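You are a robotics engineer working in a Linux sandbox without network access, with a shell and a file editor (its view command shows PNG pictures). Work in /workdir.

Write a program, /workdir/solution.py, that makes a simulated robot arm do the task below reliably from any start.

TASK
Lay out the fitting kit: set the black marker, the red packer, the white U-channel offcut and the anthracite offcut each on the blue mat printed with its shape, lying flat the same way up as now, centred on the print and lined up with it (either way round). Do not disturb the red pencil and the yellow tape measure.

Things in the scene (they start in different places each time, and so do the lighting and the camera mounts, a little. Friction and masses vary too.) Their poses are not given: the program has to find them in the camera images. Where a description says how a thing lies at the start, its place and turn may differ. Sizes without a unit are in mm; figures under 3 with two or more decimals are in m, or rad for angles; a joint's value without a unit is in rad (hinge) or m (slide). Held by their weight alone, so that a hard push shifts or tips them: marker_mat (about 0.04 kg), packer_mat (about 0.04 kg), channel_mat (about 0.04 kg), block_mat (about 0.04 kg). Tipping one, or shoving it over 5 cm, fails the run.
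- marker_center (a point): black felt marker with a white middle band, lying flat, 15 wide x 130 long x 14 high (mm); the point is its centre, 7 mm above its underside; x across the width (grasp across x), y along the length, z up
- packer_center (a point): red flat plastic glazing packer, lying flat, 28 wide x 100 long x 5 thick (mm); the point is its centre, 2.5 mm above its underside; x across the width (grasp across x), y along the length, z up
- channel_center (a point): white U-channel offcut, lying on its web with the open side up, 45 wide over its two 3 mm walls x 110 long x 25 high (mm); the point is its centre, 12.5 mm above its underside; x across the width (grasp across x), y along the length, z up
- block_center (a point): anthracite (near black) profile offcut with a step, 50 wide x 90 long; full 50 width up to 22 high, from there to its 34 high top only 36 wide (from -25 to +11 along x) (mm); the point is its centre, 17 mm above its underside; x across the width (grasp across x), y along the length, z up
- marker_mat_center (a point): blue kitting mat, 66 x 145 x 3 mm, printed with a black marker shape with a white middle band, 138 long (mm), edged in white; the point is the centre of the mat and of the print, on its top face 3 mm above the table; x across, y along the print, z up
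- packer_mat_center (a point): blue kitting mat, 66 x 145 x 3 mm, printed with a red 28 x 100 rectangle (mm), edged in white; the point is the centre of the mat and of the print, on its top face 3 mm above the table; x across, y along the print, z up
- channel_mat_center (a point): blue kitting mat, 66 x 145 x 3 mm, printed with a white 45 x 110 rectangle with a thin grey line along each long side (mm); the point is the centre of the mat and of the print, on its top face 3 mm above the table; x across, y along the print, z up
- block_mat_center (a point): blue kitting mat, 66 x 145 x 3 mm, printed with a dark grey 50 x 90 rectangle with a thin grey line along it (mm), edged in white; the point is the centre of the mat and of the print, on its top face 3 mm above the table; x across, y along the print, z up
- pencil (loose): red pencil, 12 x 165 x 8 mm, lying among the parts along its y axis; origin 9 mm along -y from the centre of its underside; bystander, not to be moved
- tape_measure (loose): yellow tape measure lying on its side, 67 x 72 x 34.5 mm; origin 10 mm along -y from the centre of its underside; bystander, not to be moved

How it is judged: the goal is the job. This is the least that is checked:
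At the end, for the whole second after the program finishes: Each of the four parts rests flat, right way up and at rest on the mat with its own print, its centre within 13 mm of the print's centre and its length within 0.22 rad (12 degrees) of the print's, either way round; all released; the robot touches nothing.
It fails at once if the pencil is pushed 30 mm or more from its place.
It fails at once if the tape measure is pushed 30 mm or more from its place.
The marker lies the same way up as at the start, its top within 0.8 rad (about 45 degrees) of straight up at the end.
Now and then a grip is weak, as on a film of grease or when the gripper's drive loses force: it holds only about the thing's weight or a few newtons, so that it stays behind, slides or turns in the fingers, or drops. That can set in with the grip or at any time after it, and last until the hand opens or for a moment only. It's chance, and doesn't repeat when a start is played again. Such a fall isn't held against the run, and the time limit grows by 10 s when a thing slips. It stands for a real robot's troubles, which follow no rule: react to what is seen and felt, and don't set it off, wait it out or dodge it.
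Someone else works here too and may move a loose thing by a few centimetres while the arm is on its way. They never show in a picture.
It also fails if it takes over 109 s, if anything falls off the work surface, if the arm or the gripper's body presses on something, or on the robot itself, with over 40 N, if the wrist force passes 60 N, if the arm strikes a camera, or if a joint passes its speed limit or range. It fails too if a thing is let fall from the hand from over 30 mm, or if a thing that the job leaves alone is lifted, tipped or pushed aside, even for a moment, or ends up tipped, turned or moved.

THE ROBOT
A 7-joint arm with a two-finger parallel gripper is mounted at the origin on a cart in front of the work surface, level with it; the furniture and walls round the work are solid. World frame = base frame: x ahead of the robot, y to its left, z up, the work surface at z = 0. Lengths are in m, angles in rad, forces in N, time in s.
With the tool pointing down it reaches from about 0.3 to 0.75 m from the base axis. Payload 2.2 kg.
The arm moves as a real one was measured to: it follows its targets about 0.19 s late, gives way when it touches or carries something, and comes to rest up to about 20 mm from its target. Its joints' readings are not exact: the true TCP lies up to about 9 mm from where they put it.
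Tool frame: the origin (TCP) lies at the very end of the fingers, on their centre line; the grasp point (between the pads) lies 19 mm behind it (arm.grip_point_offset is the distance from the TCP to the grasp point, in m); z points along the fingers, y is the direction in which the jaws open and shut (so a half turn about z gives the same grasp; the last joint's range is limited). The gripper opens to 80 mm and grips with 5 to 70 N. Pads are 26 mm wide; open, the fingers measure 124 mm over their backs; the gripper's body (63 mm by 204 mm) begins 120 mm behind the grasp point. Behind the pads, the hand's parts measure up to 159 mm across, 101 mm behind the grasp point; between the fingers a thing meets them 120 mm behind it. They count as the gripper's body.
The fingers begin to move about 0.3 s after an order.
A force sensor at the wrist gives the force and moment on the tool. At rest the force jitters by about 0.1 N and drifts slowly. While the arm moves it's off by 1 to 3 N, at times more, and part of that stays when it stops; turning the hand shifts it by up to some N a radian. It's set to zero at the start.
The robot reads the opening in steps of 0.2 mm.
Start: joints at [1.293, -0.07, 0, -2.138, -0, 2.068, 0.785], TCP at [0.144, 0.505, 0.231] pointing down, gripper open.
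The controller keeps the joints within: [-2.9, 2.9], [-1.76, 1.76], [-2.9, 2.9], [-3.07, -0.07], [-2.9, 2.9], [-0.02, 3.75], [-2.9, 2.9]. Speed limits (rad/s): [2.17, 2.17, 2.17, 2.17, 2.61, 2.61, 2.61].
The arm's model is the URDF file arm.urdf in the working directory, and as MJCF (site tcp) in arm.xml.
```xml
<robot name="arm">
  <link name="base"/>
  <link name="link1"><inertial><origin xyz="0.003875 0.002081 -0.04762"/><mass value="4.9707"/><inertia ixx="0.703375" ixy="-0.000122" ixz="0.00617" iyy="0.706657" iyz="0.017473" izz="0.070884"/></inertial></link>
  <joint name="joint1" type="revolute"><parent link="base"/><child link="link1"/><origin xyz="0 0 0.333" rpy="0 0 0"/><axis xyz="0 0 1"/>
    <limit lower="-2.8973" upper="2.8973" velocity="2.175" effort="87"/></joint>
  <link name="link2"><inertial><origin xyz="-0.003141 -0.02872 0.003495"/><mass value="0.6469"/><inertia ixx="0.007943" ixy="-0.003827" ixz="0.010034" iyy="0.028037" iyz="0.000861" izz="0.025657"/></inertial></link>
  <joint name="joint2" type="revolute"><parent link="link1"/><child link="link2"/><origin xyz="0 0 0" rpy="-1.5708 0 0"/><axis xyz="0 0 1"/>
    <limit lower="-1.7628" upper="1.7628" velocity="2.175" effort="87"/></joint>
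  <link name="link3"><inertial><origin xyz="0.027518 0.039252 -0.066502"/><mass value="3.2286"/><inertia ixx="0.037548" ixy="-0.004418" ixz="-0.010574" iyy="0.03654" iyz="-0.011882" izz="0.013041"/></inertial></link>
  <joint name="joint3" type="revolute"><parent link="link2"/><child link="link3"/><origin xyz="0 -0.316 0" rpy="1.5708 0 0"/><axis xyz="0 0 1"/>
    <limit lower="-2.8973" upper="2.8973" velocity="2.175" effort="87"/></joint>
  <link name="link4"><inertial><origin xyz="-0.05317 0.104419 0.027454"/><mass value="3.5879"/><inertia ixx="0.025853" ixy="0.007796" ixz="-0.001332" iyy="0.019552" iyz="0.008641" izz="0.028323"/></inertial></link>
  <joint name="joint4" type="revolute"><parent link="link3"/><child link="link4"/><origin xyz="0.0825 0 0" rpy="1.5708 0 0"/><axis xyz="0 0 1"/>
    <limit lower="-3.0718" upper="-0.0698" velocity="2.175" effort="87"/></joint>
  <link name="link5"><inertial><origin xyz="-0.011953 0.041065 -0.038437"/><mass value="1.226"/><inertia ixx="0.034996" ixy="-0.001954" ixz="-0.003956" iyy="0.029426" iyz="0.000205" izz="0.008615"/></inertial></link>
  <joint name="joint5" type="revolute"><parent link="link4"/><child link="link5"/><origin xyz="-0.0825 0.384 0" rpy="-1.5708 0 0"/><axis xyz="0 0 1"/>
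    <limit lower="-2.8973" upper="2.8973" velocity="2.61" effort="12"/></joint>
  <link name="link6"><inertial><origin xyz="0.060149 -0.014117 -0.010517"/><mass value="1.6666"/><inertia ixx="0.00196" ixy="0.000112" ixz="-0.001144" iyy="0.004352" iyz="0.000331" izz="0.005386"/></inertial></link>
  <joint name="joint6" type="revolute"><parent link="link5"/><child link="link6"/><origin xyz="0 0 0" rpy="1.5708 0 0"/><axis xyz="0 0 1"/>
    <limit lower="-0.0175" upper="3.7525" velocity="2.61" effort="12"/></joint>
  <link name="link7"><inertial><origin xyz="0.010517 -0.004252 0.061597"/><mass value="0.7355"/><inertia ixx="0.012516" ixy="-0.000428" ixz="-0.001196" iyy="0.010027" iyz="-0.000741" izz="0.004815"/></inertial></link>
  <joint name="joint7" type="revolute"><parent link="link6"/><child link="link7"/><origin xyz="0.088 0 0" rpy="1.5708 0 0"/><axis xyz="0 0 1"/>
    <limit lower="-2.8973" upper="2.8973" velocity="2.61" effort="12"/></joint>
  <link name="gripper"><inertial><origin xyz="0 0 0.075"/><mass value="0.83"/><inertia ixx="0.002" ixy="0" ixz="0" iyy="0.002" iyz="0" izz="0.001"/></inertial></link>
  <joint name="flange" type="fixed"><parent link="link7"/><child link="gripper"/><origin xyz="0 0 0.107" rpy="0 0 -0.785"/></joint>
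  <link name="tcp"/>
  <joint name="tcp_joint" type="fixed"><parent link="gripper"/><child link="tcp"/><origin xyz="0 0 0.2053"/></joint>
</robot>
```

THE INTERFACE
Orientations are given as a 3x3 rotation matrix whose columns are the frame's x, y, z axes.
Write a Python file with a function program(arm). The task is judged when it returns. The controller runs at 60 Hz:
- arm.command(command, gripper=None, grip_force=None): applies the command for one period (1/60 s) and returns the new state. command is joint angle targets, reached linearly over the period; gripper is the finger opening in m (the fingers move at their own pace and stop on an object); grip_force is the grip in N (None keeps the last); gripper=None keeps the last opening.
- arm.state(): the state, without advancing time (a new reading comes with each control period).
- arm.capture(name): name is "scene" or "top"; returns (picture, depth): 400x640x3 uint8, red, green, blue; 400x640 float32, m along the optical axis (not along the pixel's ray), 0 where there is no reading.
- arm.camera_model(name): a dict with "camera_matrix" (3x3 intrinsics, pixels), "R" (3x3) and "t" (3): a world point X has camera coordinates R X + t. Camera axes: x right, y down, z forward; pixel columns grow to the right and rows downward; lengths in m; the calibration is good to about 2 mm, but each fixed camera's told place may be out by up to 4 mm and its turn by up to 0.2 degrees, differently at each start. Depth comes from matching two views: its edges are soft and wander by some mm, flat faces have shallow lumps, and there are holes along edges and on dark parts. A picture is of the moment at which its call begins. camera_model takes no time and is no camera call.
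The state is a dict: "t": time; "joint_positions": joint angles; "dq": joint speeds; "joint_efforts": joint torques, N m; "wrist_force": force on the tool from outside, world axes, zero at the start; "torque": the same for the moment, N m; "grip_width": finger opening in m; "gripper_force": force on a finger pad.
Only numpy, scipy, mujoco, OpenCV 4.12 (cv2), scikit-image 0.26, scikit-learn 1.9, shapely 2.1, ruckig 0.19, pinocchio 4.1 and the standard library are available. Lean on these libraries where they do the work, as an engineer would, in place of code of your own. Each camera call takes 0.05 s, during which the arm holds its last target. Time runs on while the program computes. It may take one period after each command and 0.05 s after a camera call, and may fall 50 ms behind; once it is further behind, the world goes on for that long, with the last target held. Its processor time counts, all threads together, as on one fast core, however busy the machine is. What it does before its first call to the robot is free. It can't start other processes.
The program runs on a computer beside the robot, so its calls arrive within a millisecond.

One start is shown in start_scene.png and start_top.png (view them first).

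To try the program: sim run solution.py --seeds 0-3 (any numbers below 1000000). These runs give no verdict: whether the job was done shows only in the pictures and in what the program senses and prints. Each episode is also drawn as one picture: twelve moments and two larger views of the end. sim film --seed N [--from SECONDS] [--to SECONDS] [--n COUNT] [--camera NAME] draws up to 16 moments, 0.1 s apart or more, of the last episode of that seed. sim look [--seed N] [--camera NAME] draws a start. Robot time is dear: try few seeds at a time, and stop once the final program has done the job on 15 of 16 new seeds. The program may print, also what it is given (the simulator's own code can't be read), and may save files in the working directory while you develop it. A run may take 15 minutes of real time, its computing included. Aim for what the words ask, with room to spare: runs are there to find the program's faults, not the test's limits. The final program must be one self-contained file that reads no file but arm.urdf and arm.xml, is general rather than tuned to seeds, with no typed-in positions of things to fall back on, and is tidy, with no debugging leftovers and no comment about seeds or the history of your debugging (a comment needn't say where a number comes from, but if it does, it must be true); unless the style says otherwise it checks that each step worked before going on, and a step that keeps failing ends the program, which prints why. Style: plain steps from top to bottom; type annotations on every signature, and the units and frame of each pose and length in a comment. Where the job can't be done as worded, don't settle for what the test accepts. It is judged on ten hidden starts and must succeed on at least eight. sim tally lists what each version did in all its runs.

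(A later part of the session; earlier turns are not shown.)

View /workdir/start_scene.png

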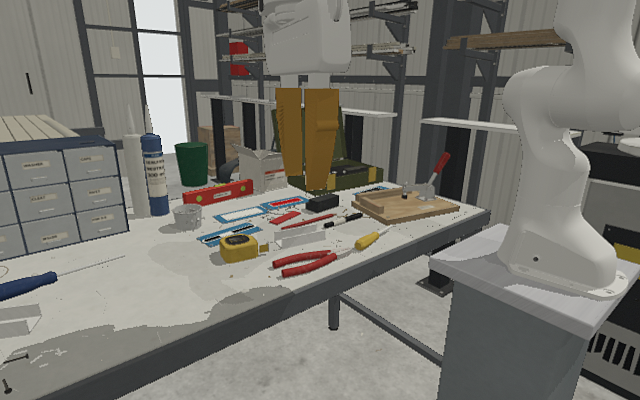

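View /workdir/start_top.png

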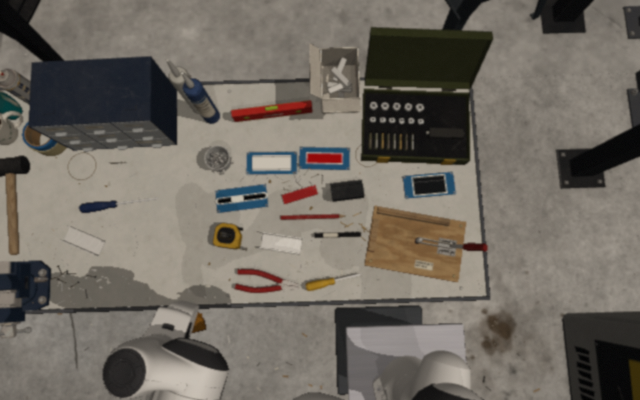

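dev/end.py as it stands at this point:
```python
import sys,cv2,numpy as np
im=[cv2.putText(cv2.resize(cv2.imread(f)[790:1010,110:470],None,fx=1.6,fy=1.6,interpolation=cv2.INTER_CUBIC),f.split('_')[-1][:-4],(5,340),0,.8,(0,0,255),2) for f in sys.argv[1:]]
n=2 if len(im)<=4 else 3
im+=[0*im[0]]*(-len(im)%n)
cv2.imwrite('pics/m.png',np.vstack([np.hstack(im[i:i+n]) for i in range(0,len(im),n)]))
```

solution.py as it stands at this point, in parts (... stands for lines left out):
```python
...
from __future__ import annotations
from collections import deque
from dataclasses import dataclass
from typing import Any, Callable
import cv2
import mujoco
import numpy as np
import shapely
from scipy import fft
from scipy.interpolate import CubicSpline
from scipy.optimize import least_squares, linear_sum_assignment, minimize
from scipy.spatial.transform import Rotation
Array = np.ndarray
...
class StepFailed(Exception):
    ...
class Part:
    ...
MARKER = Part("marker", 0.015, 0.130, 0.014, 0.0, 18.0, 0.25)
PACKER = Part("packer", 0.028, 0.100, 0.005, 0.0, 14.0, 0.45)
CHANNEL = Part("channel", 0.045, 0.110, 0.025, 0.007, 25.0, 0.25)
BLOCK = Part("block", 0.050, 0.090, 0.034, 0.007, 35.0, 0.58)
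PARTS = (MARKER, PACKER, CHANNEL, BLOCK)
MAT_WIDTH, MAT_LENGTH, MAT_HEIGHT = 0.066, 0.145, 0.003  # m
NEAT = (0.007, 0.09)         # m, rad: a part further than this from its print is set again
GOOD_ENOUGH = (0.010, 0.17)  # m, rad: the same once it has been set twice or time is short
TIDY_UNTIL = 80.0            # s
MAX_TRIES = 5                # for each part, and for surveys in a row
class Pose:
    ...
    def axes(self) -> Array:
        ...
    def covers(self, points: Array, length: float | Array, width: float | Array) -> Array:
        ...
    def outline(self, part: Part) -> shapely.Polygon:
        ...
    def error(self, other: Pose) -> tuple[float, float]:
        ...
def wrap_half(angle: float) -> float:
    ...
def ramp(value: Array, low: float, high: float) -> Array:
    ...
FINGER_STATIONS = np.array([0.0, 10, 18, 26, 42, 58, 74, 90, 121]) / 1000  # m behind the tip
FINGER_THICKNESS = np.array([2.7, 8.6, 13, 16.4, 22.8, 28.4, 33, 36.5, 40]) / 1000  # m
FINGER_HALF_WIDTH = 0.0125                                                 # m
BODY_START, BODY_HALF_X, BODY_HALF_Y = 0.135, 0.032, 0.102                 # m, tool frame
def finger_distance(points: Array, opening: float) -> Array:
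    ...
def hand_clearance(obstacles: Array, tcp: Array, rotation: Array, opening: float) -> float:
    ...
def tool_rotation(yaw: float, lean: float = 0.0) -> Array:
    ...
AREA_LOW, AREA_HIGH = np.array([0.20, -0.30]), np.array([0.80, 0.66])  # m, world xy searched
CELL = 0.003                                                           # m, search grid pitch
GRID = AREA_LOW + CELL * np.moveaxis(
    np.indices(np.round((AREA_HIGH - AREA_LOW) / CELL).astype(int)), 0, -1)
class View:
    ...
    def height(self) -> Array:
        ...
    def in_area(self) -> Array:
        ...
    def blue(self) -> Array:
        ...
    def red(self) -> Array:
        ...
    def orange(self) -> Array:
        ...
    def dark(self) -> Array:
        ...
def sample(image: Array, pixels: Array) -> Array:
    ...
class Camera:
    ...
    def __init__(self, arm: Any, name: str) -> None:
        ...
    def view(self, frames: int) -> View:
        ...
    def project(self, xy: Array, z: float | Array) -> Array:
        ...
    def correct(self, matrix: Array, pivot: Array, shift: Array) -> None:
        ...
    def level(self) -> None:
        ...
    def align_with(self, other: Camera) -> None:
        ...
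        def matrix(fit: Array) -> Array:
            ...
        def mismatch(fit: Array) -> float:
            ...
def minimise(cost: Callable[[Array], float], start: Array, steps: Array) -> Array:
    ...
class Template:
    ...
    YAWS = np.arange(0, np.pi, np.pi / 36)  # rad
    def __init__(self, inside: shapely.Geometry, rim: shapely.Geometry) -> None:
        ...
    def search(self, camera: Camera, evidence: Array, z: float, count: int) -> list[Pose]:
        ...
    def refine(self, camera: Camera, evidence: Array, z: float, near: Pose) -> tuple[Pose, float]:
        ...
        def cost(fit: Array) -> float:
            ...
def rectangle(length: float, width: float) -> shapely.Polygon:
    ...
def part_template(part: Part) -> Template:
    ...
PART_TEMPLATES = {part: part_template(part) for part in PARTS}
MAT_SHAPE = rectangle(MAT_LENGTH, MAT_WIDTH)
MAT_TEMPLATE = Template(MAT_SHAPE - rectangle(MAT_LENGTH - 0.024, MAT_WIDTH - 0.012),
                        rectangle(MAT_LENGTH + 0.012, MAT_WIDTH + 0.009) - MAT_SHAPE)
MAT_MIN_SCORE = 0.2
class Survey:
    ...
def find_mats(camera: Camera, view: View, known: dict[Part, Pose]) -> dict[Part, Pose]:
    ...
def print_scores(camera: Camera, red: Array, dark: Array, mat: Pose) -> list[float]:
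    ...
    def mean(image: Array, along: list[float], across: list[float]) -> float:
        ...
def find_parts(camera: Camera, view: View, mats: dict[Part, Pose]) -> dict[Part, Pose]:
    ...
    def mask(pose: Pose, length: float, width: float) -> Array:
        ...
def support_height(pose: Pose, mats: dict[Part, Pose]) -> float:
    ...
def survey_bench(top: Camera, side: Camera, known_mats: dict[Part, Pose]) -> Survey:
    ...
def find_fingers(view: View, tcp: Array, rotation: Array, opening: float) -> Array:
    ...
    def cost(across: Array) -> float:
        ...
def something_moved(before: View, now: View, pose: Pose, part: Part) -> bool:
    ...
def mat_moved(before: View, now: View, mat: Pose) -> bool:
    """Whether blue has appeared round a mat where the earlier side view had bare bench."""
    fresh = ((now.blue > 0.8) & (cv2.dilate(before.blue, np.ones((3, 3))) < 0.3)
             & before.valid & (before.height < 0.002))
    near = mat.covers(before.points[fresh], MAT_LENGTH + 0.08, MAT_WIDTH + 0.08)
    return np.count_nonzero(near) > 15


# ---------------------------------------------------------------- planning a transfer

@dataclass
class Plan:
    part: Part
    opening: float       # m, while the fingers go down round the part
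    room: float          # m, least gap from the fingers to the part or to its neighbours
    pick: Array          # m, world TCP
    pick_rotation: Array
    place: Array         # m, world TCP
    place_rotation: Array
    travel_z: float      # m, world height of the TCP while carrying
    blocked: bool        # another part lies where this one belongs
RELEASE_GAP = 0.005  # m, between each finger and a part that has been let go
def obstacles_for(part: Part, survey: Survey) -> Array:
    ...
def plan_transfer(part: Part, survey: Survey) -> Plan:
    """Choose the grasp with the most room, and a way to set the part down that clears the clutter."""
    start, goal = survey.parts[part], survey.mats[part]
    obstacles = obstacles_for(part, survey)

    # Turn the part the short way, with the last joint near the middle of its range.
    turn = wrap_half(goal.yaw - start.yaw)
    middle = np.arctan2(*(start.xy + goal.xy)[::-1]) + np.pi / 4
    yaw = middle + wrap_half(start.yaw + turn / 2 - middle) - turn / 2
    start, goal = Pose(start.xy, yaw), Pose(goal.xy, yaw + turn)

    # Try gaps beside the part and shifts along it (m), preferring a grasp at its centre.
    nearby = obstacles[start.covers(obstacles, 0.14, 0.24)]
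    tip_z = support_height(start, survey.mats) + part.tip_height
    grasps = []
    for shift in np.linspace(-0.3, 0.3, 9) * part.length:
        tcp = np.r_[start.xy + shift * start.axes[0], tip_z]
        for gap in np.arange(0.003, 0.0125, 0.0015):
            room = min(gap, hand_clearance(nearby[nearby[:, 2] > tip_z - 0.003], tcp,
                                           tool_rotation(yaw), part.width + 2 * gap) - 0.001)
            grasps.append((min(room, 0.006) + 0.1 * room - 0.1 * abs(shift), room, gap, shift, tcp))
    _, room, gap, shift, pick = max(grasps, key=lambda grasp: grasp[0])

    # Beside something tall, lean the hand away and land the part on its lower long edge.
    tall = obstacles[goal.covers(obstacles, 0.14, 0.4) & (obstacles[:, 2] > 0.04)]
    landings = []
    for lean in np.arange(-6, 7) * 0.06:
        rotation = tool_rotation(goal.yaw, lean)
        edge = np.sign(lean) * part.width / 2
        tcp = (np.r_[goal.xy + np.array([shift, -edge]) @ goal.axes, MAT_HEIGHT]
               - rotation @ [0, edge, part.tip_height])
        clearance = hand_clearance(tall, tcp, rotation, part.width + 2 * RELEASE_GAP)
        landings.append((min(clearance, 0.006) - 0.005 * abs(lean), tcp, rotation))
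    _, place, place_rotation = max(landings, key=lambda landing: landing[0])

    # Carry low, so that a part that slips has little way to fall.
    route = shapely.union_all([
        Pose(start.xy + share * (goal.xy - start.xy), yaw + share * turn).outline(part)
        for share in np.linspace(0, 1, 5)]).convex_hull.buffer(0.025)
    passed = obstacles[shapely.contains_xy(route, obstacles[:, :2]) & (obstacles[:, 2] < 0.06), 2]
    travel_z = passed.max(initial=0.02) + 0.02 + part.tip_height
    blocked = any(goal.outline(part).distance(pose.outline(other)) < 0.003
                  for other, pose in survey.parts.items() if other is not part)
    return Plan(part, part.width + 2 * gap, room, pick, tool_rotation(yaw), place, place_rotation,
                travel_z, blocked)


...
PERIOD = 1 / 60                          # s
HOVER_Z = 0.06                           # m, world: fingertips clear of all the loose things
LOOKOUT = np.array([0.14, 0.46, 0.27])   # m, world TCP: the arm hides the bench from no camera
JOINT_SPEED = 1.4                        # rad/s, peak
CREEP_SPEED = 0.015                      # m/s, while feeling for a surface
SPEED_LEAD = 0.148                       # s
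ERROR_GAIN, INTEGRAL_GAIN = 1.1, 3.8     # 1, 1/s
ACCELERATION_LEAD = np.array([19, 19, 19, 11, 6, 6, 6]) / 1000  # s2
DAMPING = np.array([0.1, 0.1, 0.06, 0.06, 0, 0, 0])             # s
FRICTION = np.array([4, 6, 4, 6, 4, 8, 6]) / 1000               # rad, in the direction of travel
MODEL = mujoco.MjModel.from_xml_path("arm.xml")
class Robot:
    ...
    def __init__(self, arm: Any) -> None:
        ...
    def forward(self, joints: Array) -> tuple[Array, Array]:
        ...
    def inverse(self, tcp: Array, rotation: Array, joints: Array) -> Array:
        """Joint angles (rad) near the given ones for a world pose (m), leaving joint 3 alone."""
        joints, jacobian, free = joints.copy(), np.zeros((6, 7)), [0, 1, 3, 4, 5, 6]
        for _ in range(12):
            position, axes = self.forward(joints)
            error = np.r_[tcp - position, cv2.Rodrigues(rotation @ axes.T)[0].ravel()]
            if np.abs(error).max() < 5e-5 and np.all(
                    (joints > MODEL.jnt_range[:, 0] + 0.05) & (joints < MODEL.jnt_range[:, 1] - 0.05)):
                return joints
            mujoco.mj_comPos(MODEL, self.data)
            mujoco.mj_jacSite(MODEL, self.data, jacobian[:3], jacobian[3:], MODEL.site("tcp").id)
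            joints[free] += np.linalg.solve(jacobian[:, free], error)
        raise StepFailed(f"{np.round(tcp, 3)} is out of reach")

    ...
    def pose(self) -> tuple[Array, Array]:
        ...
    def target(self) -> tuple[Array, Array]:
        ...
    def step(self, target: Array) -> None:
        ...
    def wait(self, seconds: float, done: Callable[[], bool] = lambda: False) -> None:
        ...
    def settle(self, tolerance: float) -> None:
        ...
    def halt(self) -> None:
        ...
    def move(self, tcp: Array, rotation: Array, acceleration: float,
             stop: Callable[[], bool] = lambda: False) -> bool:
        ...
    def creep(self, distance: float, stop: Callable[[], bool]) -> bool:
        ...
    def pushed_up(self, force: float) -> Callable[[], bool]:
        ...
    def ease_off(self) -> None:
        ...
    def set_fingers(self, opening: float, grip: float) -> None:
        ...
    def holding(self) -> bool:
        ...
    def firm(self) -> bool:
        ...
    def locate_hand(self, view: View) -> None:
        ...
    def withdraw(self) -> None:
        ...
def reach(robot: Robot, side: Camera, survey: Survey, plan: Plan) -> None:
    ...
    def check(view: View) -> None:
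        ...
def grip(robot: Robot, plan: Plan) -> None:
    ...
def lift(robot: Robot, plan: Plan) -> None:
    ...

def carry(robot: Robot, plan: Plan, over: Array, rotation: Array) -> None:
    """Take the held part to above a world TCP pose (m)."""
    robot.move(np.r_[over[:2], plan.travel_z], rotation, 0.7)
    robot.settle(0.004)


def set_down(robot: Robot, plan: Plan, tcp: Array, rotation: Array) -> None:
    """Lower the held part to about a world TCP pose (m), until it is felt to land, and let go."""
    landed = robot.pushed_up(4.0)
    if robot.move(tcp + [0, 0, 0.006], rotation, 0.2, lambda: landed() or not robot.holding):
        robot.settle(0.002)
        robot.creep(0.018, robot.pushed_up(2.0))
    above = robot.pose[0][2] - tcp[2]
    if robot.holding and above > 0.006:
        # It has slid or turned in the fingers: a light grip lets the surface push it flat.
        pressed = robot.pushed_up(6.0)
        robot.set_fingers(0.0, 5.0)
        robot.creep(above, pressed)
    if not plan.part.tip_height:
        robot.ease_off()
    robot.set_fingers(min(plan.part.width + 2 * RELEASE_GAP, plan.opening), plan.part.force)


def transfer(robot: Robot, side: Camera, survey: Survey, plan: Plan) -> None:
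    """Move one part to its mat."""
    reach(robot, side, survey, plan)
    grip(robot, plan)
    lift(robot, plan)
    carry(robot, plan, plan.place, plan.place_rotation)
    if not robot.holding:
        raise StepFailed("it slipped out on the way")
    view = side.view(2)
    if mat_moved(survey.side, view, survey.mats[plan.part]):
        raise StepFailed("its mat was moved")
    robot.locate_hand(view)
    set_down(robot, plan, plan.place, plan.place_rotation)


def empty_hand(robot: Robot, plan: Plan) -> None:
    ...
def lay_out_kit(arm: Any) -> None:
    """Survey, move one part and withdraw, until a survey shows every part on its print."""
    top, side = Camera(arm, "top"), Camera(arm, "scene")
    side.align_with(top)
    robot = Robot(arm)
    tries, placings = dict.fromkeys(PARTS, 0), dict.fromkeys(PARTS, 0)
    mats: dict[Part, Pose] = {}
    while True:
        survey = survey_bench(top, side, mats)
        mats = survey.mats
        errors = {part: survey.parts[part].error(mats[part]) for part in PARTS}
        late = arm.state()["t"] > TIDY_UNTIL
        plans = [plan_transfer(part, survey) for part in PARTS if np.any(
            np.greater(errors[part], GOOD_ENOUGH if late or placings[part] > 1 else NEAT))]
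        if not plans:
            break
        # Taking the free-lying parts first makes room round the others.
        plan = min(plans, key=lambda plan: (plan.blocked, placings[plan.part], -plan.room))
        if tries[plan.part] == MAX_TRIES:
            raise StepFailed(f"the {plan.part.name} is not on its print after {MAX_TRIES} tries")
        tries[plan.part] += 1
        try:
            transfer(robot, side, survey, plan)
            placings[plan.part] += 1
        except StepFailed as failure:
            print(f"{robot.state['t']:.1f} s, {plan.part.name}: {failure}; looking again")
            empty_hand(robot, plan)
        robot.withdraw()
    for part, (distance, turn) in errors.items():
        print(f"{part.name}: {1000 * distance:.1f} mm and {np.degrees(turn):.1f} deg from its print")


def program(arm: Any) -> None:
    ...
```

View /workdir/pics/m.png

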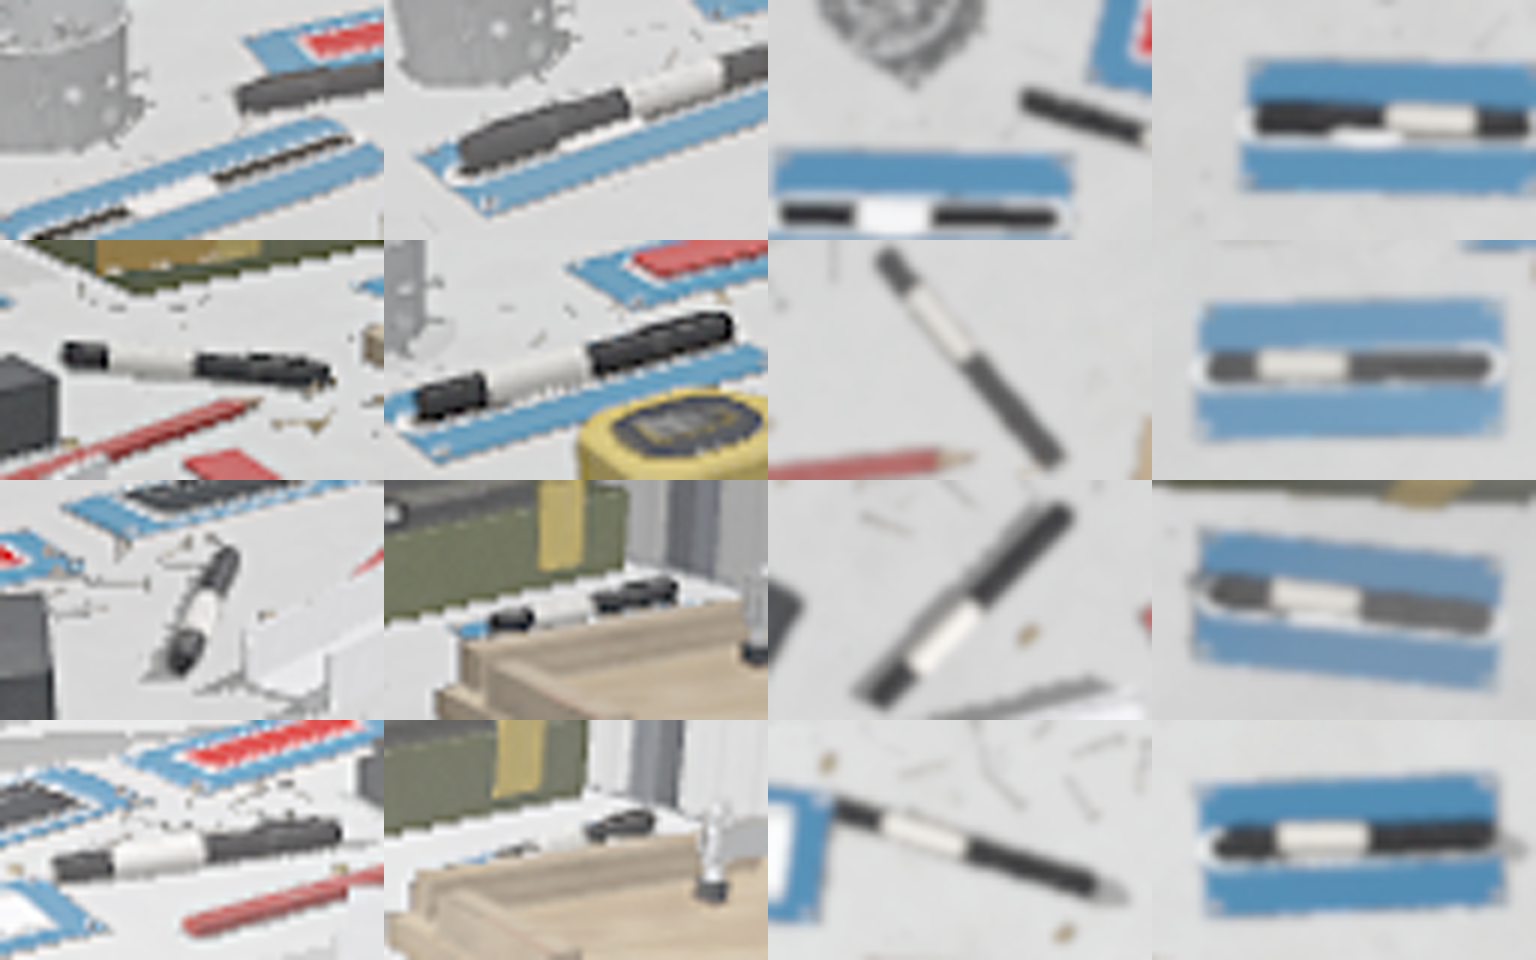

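```bash
cd /workdir; python3 - <<'E'
s=open('solution.py').read()
def rep(a,b):
    global s
    assert s.count(a)==1,a
    s=s.replace(a,b)
i=s.index("def set_down(");j=s.index("def transfer(")
s=s[:i]+'''def set_down(robot: Robot, plan: Plan, tcp: Array, rotation: Array) -> bool:
    """Lower the held part to about a world TCP pose (m) and let go; True if it was felt to land."""
    pushed = robot.pushed_up(4.0)
    landed = not robot.move(tcp + [0, 0, 0.006], rotation, 0.2,
                            lambda: pushed() or not robot.holding)
    if not landed:
        robot.settle(0.002)
        landed = robot.creep(0.018, robot.pushed_up(2.0))
    landed = landed and robot.holding
    above = robot.pose[0][2] - tcp[2]  # m
    if landed and above > 0.006:
        # It has slid or turned in the fingers: a light grip lets the surface push it flat.
        print(f"{robot.state['t']:.1f} s, {plan.part.name}: it landed early; easing it flat")
        pushed = robot.pushed_up(6.0)
        robot.set_fingers(0.0, 5.0)
        robot.creep(above, pushed)
    if not plan.part.tip_height:
        robot.ease_off()
    robot.set_fingers(min(plan.part.width + 2 * RELEASE_GAP, plan.opening), plan.part.force)
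    return landed


'''+s[j:]
rep("    set_down(robot, plan, plan.place, plan.place_rotation)\n","    if not set_down(robot, plan, plan.place, plan.place_rotation):\n        raise StepFailed(\"it was not felt to land\")\n")
rep('"""Choose the grasp with the most room, and a way to set the part down that clears the clutter."""','"""Choose the grasp with the most room, and a landing that clears the clutter."""')
rep('''            if np.abs(error).max() < 5e-5 and np.all(
                    (joints > MODEL.jnt_range[:, 0] + 0.05) & (joints < MODEL.jnt_range[:, 1] - 0.05)):
''','''            margin = np.minimum(joints - MODEL.jnt_range[:, 0], MODEL.jnt_range[:, 1] - joints)
            if np.abs(error).max() < 5e-5 and margin.min() > 0.05:
''')
rep("deg from its print","deg off its print")
rep("    pick_rotation: Array\n","    pick_rotation: Array   # tool axes in the world\n"); rep("    place_rotation: Array\n","    place_rotation: Array  # tool axes in the world\n")
for a in ("opening: float       #","room: float          #","pick: Array          #","place: Array         #","travel_z: float      #","blocked: bool        #"): rep(a,a[:-1]+"  #")
open('solution.py','w').write(s)
E
awk 'length>100{print FILENAME": "FNR}' solution.py; sim run solution.py --seeds 100-107; python3 dev/end.py $(ls pics/film_*_10[0-7].png)
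```

View /workdir/pics/m.png

```text
seed 100: ran (73.35 s, 0.57 s of it while the program computed)
  peaks (forces smoothed over 0.04 s; joint_speed as a share of its limit): {'wrist_N': 6.63, 'joint_speed': 0.64}
  printed:
    marker: 0.7 mm and 1.6 deg off its print
    packer: 4.5 mm and 2.4 deg off its print
    channel: 6.6 mm and 1.2 deg off its print
    block: 1.3 mm and 0.0 deg off its print
seed 101: ran (62.14 s, 0.53 s of it while the program computed)
  peaks (forces smoothed over 0.04 s; joint_speed as a share of its limit): {'wrist_N': 5.67, 'joint_speed': 0.63}
  printed:
    marker: 2.8 mm and 0.7 deg off its print
    packer: 6.0 mm and 0.7 deg off its print
    channel: 3.6 mm and 3.0 deg off its print
    block: 1.3 mm and 0.6 deg off its print
seed 102: ran (65.41 s, 0.61 s of it while the program computed)
  peaks (forces smoothed over 0.04 s; joint_speed as a share of its limit): {'wrist_N': 5.8, 'joint_speed': 0.64}; upsets: ['marker was moved 26 mm at 2.1 s']
  printed:
    3.2 s, marker: something was moved while the arm was on its way; looking again
    marker: 2.0 mm and 0.1 deg off its print
    packer: 1.2 mm and 0.4 deg off its print
    channel: 3.4 mm and 0.5 deg off its print
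    block: 2.3 mm and 1.5 deg off its print
seed 103: ran (66.03 s, 0.62 s of it while the program computed)
  peaks (forces smoothed over 0.04 s; joint_speed as a share of its limit): {'wrist_N': 5.28, 'joint_speed': 0.63}; upsets: ['marker was moved 18 mm at 1.5 s']
  printed:
    2.6 s, marker: something was moved while the arm was on its way; looking again
    marker: 1.1 mm and 1.1 deg off its print
    packer: 2.3 mm and 1.0 deg off its print
    channel: 2.4 mm and 1.2 deg off its print
    block: 0.6 mm and 1.3 deg off its print
seed 104: ran (60.71 s, 0.49 s of it while the program computed)
  peaks (forces smoothed over 0.04 s; joint_speed as a share of its limit): {'wrist_N': 4.82, 'joint_speed': 0.63}
  printed:
    marker: 1.3 mm and 0.8 deg off its print
    packer: 2.2 mm and 1.4 deg off its print
    channel: 3.7 mm and 0.6 deg off its print
    block: 2.5 mm and 0.8 deg off its print
seed 105: ran (65.05 s, 0.7 s of it while the program computed)
  peaks (forces smoothed over 0.04 s; joint_speed as a share of its limit): {'wrist_N': 5.53, 'joint_speed': 0.63}; upsets: ['marker was moved 29 mm at 2.1 s']
  printed:
    3.1 s, marker: something was moved while the arm was on its way; looking again
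    marker: 2.2 mm and 0.9 deg off its print
    packer: 1.5 mm and 0.7 deg off its print
    channel: 1.2 mm and 0.2 deg off its print
    block: 1.3 mm and 0.3 deg off its print
seed 106: ran (59.89 s, 0.54 s of it while the program computed)
  peaks (forces smoothed over 0.04 s; joint_speed as a share of its limit): {'wrist_N': 5.32, 'joint_speed': 0.61}
  printed:
    marker: 1.1 mm and 0.0 deg off its print
    packer: 2.5 mm and 0.3 deg off its print
    channel: 3.0 mm and 0.7 deg off its print
    block: 2.8 mm and 0.6 deg off its print
seed 107: ran (59.32 s, 0.47 s of it while the program computed)
  peaks (forces smoothed over 0.04 s; joint_speed as a share of its limit): {'wrist_N': 4.89, 'joint_speed': 0.63}
  printed:
    marker: 3.2 mm and 0.7 deg off its print
    packer: 2.0 mm and 0.2 deg off its print
    channel: 2.2 mm and 1.1 deg off its print
    block: 3.5 mm and 0.8 deg off its print
seed 100 drawn, picture: /workdir/pics/film_36_100.png
seed 101 drawn, picture: /workdir/pics/film_36_101.png
seed 102 drawn, picture: /workdir/pics/film_36_102.png
seed 103 drawn, picture: /workdir/pics/film_36_103.png
seed 104 drawn, picture: /workdir/pics/film_36_104.png
seed 105 drawn, picture: /workdir/pics/film_36_105.png
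seed 106 drawn, picture: /workdir/pics/film_36_106.png
seed 107 drawn, picture: /workdir/pics/film_36_107.png
8 run
```

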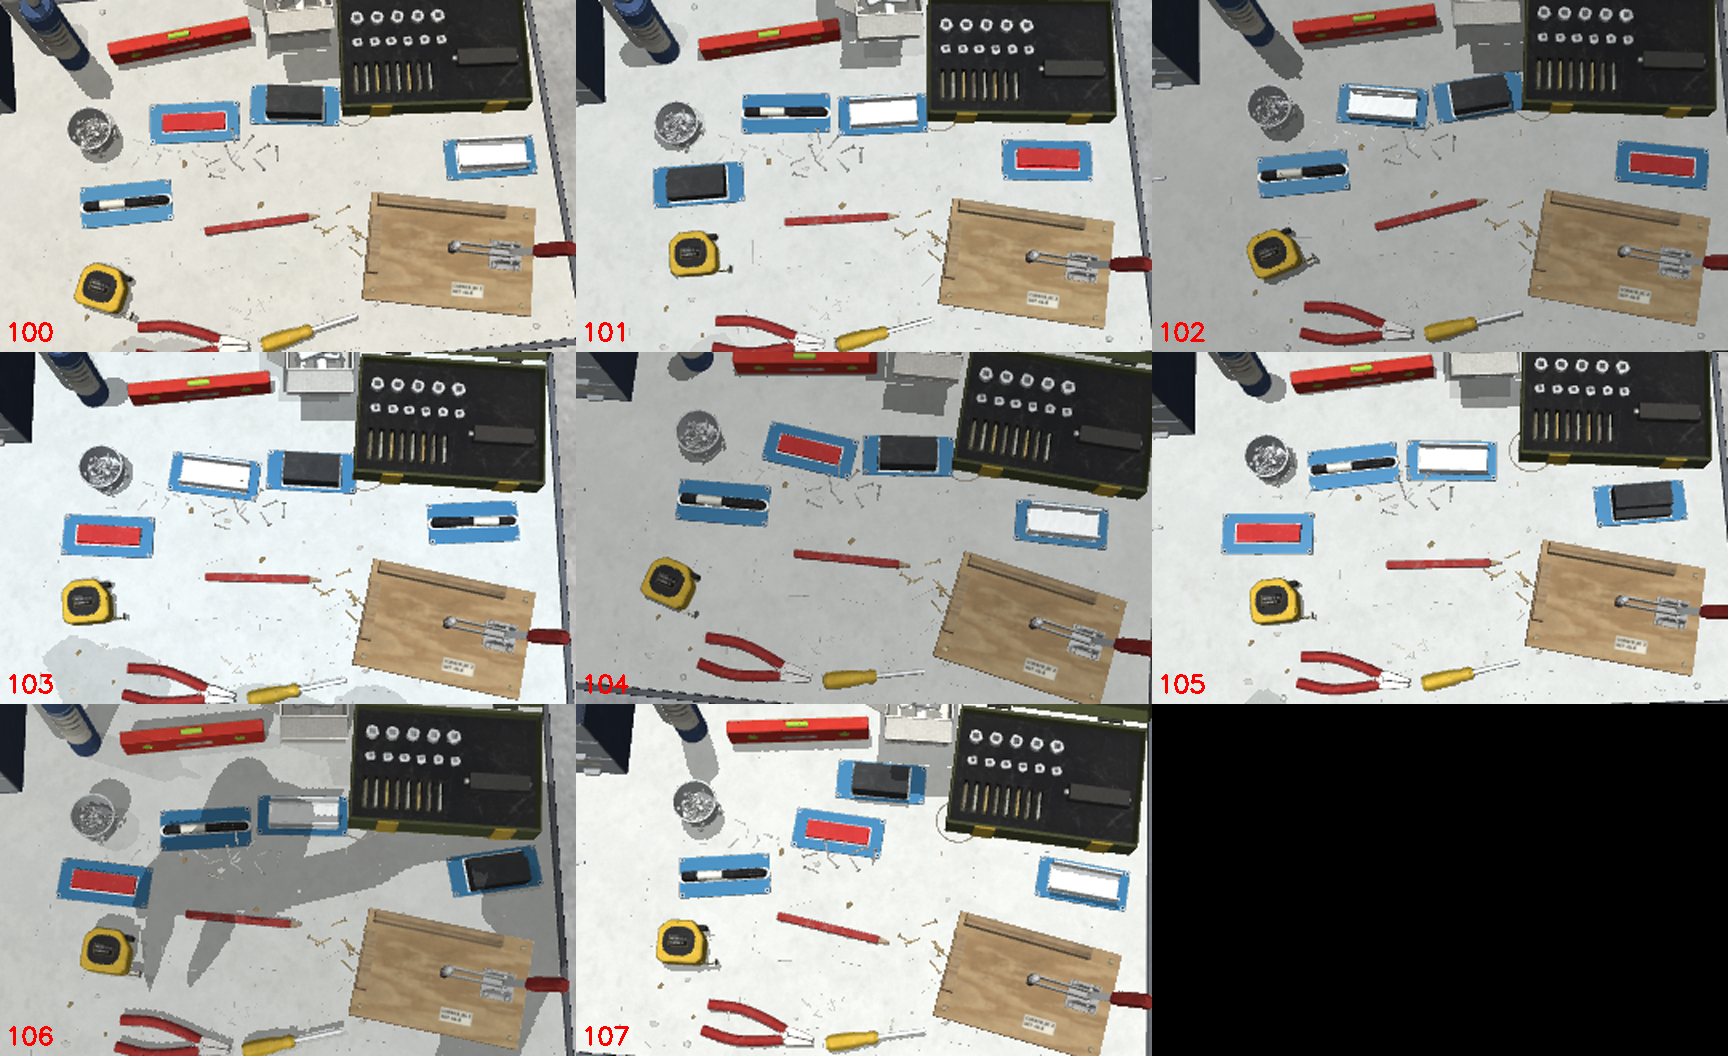

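```bash
cd /workdir; sim run solution.py --seeds 108-115; python3 dev/end.py $(ls pics/film_*_10[89].png pics/film_*_11[0-5].png)
```

View /workdir/pics/m.png

View /workdir/pics/film_36_100.png

```text
seed 108: ran (67.98 s, 0.65 s of it while the program computed)
  peaks (forces smoothed over 0.04 s; joint_speed as a share of its limit): {'wrist_N': 4.02, 'joint_speed': 0.63}; upsets: ['marker was moved 27 mm at 2.0 s']
  printed:
    3.2 s, marker: something was moved while the arm was on its way; looking again
    56.0 s, block: the grip is weak; opening again
    marker: 3.4 mm and 0.6 deg off its print
    packer: 3.6 mm and 1.9 deg off its print
    channel: 2.6 mm and 1.4 deg off its print
    block: 3.6 mm and 0.9 deg off its print
seed 109: ran (58.75 s, 0.52 s of it while the program computed)
  peaks (forces smoothed over 0.04 s; joint_speed as a share of its limit): {'wrist_N': 5.9, 'joint_speed': 0.62}
  printed:
    marker: 1.9 mm and 0.2 deg off its print
    packer: 2.1 mm and 0.3 deg off its print
    channel: 4.9 mm and 2.2 deg off its print
    block: 1.1 mm and 0.2 deg off its print
seed 110: ran (59.95 s, 0.47 s of it while the program computed)
  peaks (forces smoothed over 0.04 s; joint_speed as a share of its limit): {'wrist_N': 6.63, 'joint_speed': 0.63}
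  printed:
    marker: 1.6 mm and 0.1 deg off its print
    packer: 4.9 mm and 1.9 deg off its print
    channel: 2.3 mm and 0.4 deg off its print
    block: 3.1 mm and 1.8 deg off its print
seed 111: ran (59.25 s, 0.55 s of it while the program computed)
  peaks (forces smoothed over 0.04 s; joint_speed as a share of its limit): {'wrist_N': 4.5, 'joint_speed': 0.62}
  printed:
    marker: 1.9 mm and 1.7 deg off its print
    packer: 0.7 mm and 0.1 deg off its print
    channel: 3.7 mm and 1.2 deg off its print
    block: 3.1 mm and 0.2 deg off its print
seed 112: ran (60.24 s, 0.51 s of it while the program computed)
  peaks (forces smoothed over 0.04 s; joint_speed as a share of its limit): {'wrist_N': 3.83, 'joint_speed': 0.64}
  printed:
    marker: 2.0 mm and 0.2 deg off its print
    packer: 3.1 mm and 1.8 deg off its print
    channel: 5.5 mm and 0.1 deg off its print
    block: 0.9 mm and 0.1 deg off its print
seed 113: ran (68.87 s, 0.58 s of it while the program computed)
  peaks (forces smoothed over 0.04 s; joint_speed as a share of its limit): {'wrist_N': 4.43, 'joint_speed': 0.63}
  printed:
    21.8 s, packer: it slipped out on lifting; looking again
    marker: 0.1 mm and 0.4 deg off its print
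    packer: 1.5 mm and 0.6 deg off its print
    channel: 1.8 mm and 0.2 deg off its print
    block: 1.2 mm and 1.0 deg off its print
seed 114: ran (59.18 s, 0.52 s of it while the program computed)
  peaks (forces smoothed over 0.04 s; joint_speed as a share of its limit): {'wrist_N': 6.83, 'joint_speed': 0.64}
  printed:
    marker: 1.0 mm and 1.0 deg off its print
    packer: 2.2 mm and 3.6 deg off its print
    channel: 4.1 mm and 0.7 deg off its print
    block: 3.1 mm and 0.5 deg off its print
seed 115: ran (59.68 s, 0.44 s of it while the program computed)
  peaks (forces smoothed over 0.04 s; joint_speed as a share of its limit): {'wrist_N': 5.61, 'joint_speed': 0.62}
  printed:
    marker: 0.6 mm and 0.0 deg off its print
    packer: 1.2 mm and 0.5 deg off its print
    channel: 0.8 mm and 1.0 deg off its print
    block: 2.8 mm and 0.1 deg off its print
seed 108 drawn, picture: /workdir/pics/film_44_108.png
seed 109 drawn, picture: /workdir/pics/film_44_109.png
seed 110 drawn, picture: /workdir/pics/film_44_110.png
seed 111 drawn, picture: /workdir/pics/film_44_111.png
seed 112 drawn, picture: /workdir/pics/film_44_112.png
seed 113 drawn, picture: /workdir/pics/film_44_113.png
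seed 114 drawn, picture: /workdir/pics/film_44_114.png
seed 115 drawn, picture: /workdir/pics/film_44_115.png
8 run
```

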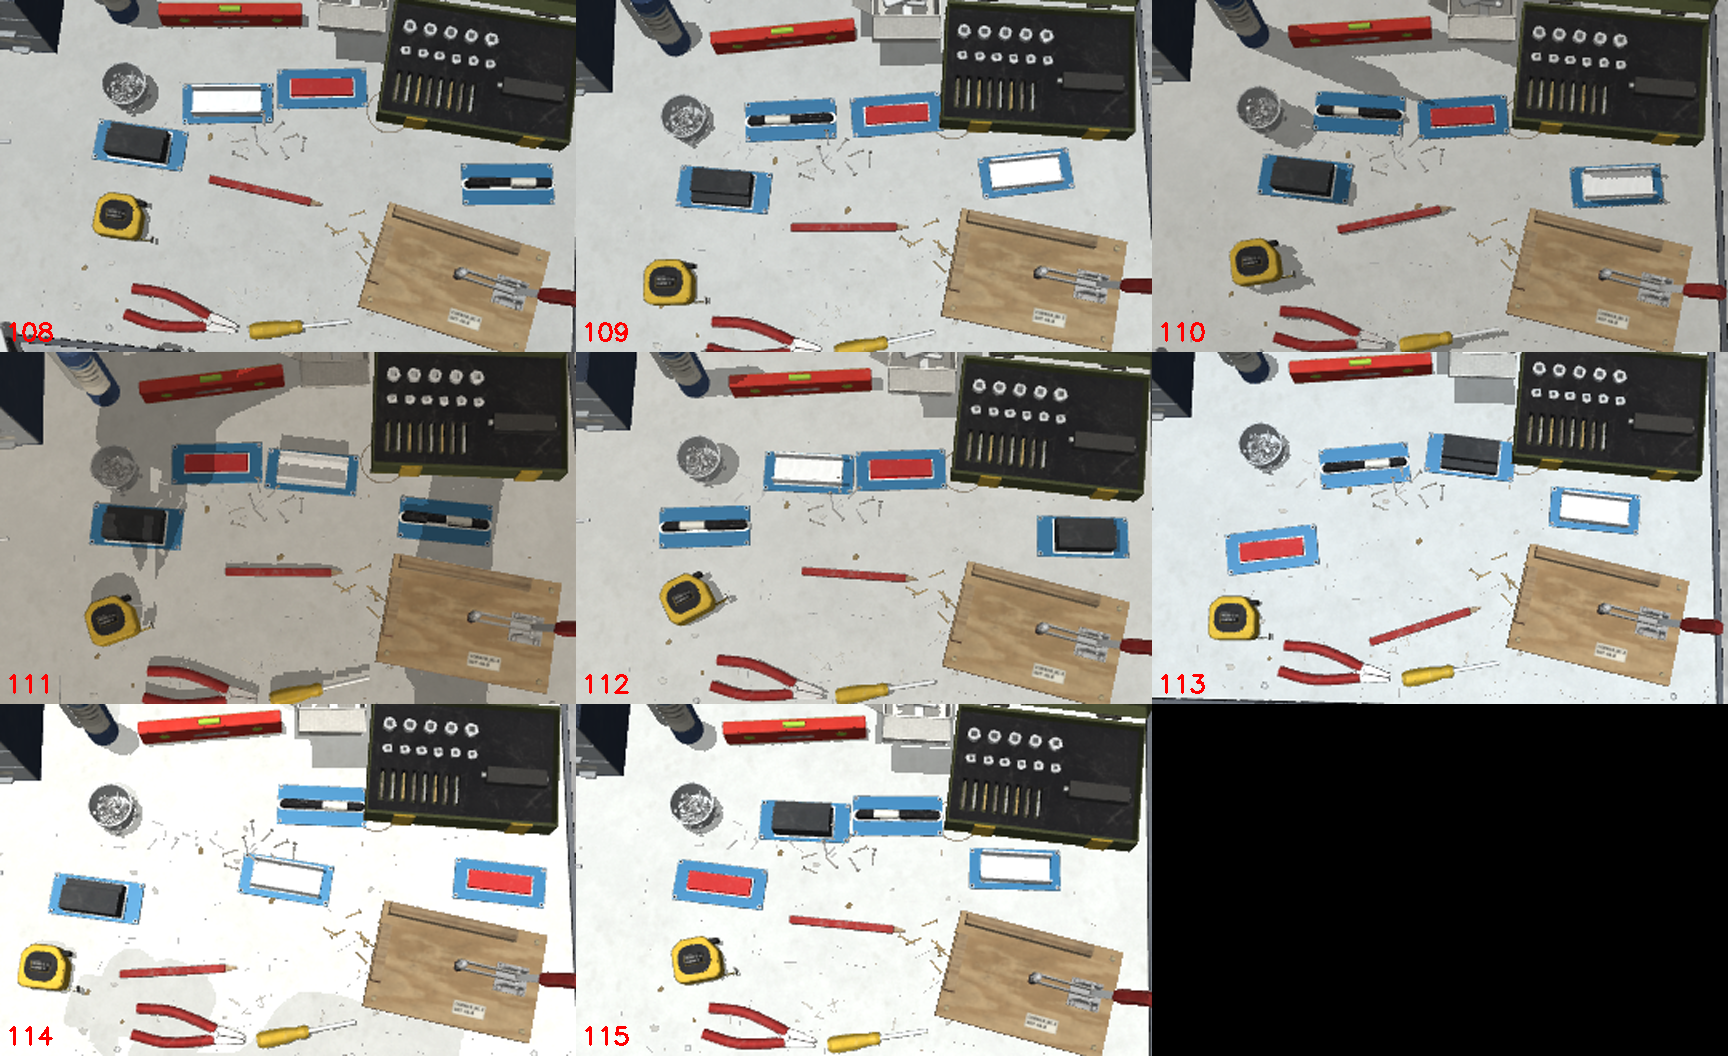

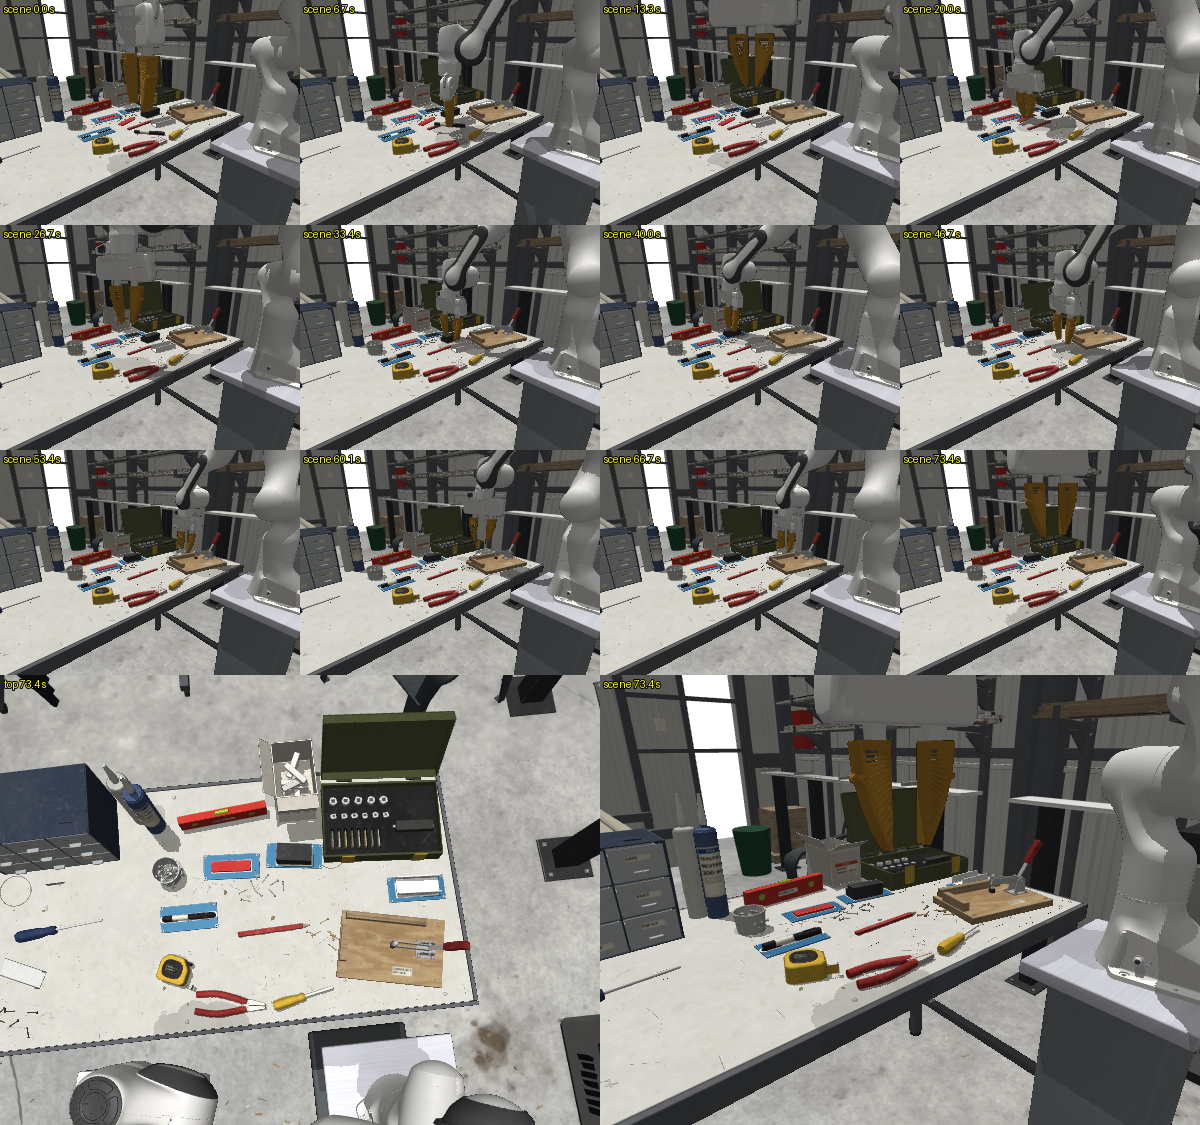

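```bash
cd /workdir; for s in $(seq 100 115); do cp $(sim film --seed $s --n 2 --camera top | grep -o '/workdir.*png') data/se$s.png; done
python3 - <<'E'
import cv2,numpy as np,ast
T=[]
for s in range(100,116):
    im=cv2.imread(f'data/se{s}.png'); w=im.shape[0]*4//3
    a,b=im[:,:w],im[:,w:2*w]; k=w/600
    d=np.clip(cv2.absdiff(a,b).astype(int)*2+a//5,0,255).astype('u1')[int(130*k):int(350*k),int(110*k):int(460*k)]
    T.append(cv2.putText(cv2.resize(d,(437,275)),str(s),(3,268),0,.6,(0,255,255),1))
print(im.shape)
cv2.imwrite('pics/m.png',np.vstack([np.hstack(T[i:i+4]) for i in range(0,16,4)]))
t=ast.parse(open('solution.py').read())
print('unannotated:',[f.name for f in ast.walk(t) if isinstance(f,ast.FunctionDef) and (f.returns is None or any(a.annotation is None and a.arg!='self' for a in f.args.args))])
E
grep -n -i -E 'seed|debug|pickle|open\(' solution.py; wc -l solution.py; sim tally
```

View /workdir/pics/m.png

```text
(450, 1200, 3)
unannotated: []
860 solution.py
version 1, dev/cap.py: 8 runs, on seeds 0-7; peak wrist force 0 N, highest fall 0 mm, largest shift of a thing to be left alone 0 mm
version 2, dev/ex.py: 1 runs, on seeds 1; peak wrist force 8 N, highest fall 0 mm, largest shift of a thing to be left alone 0 mm
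version 3, dev/cap.py: 7 runs, on seeds 13,17-18,20,23,25,37; peak wrist force 0 N, highest fall 0 mm, largest shift of a thing to be left alone 0 mm
version 4, dev/dbg.py: 1 runs, on seeds 1; peak wrist force 12 N, highest fall 0 mm, largest shift of a thing to be left alone 0 mm
version 5, dev/dbg.py: 1 runs, on seeds 1; peak wrist force 7 N, highest fall 0 mm, largest shift of a thing to be left alone 8 mm
version 6, dev/dbg.py: 4 runs, on seeds 1-4; peak wrist force 6 N, highest fall 0 mm, largest shift of a thing to be left alone 0 mm
version 7, dev/dbg.py: 2 runs, on seeds 5-6; peak wrist force 6 N, highest fall 0 mm, largest shift of a thing to be left alone 0 mm
version 8, dev/dbg.py: 4 runs, on seeds 13,18,20,23; peak wrist force 6 N, highest fall 0 mm, largest shift of a thing to be left alone 0 mm
version 9, solution.py as it stands: 16 runs, on seeds 100-115; peak wrist force 7 N, highest fall 1 mm, largest shift of a thing to be left alone 0 mm
```

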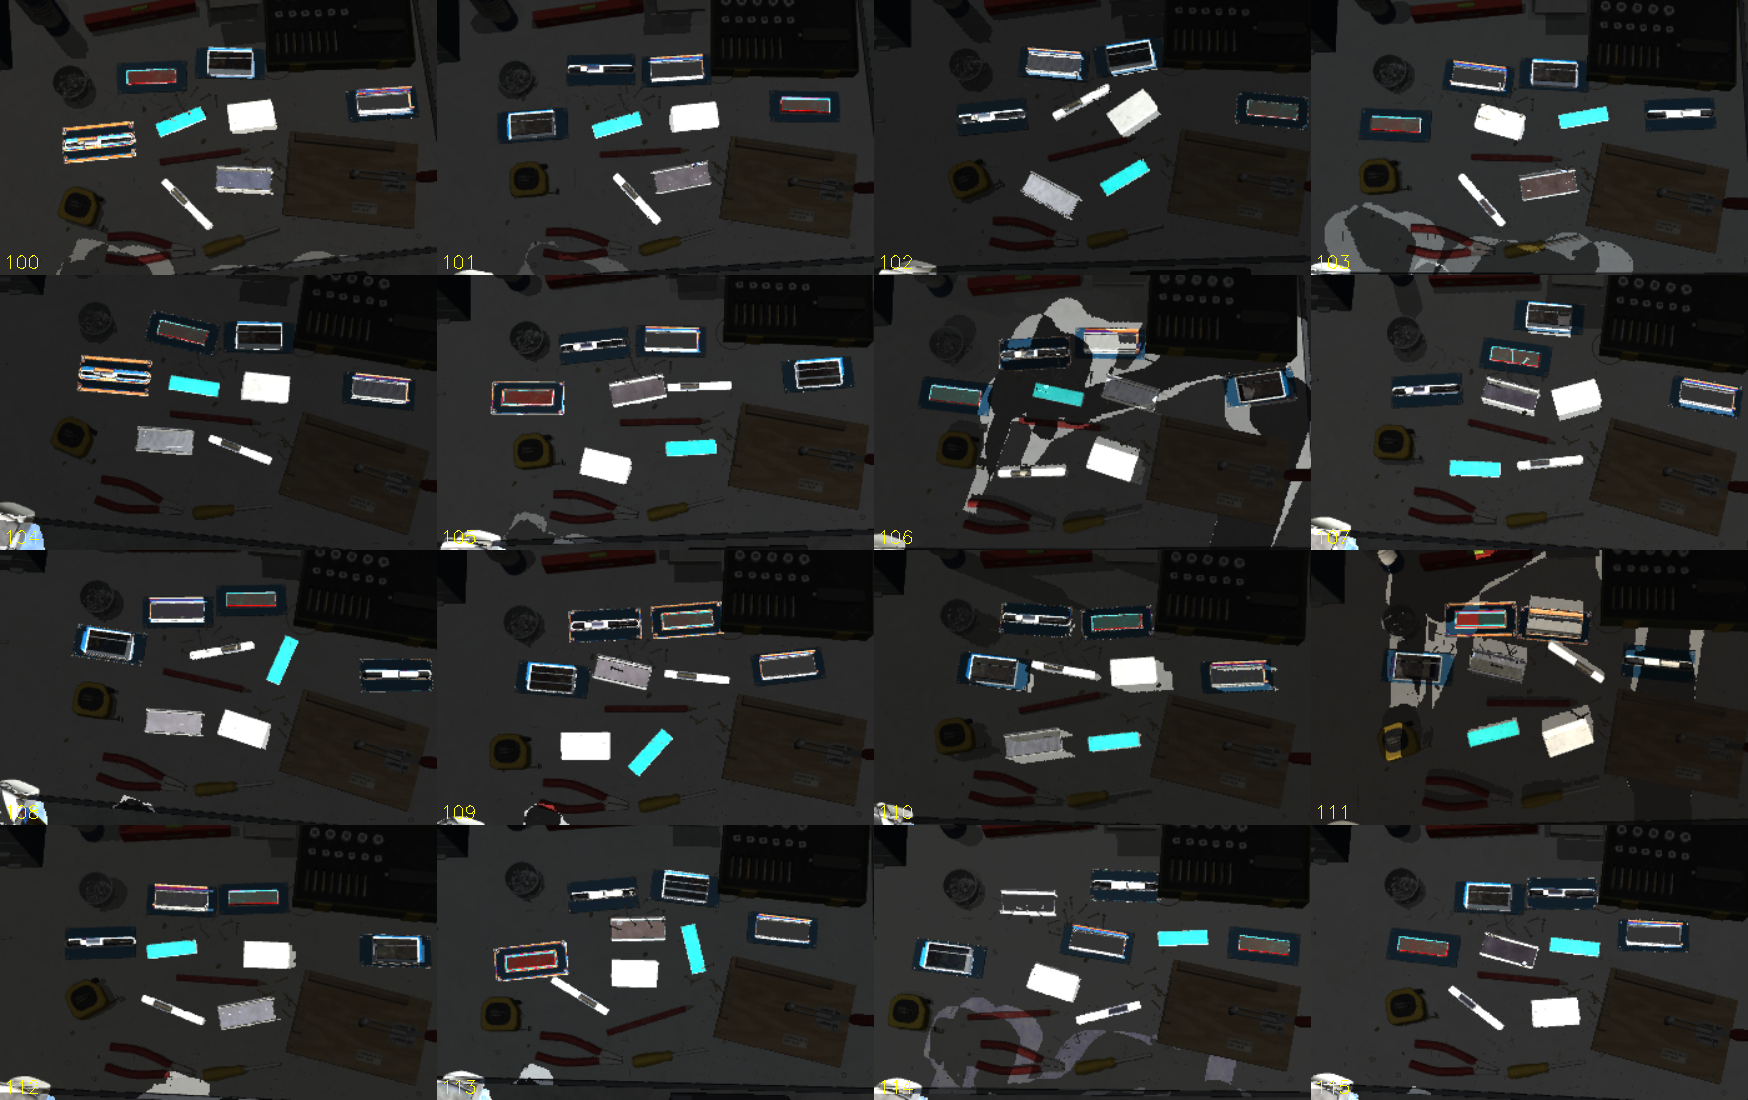

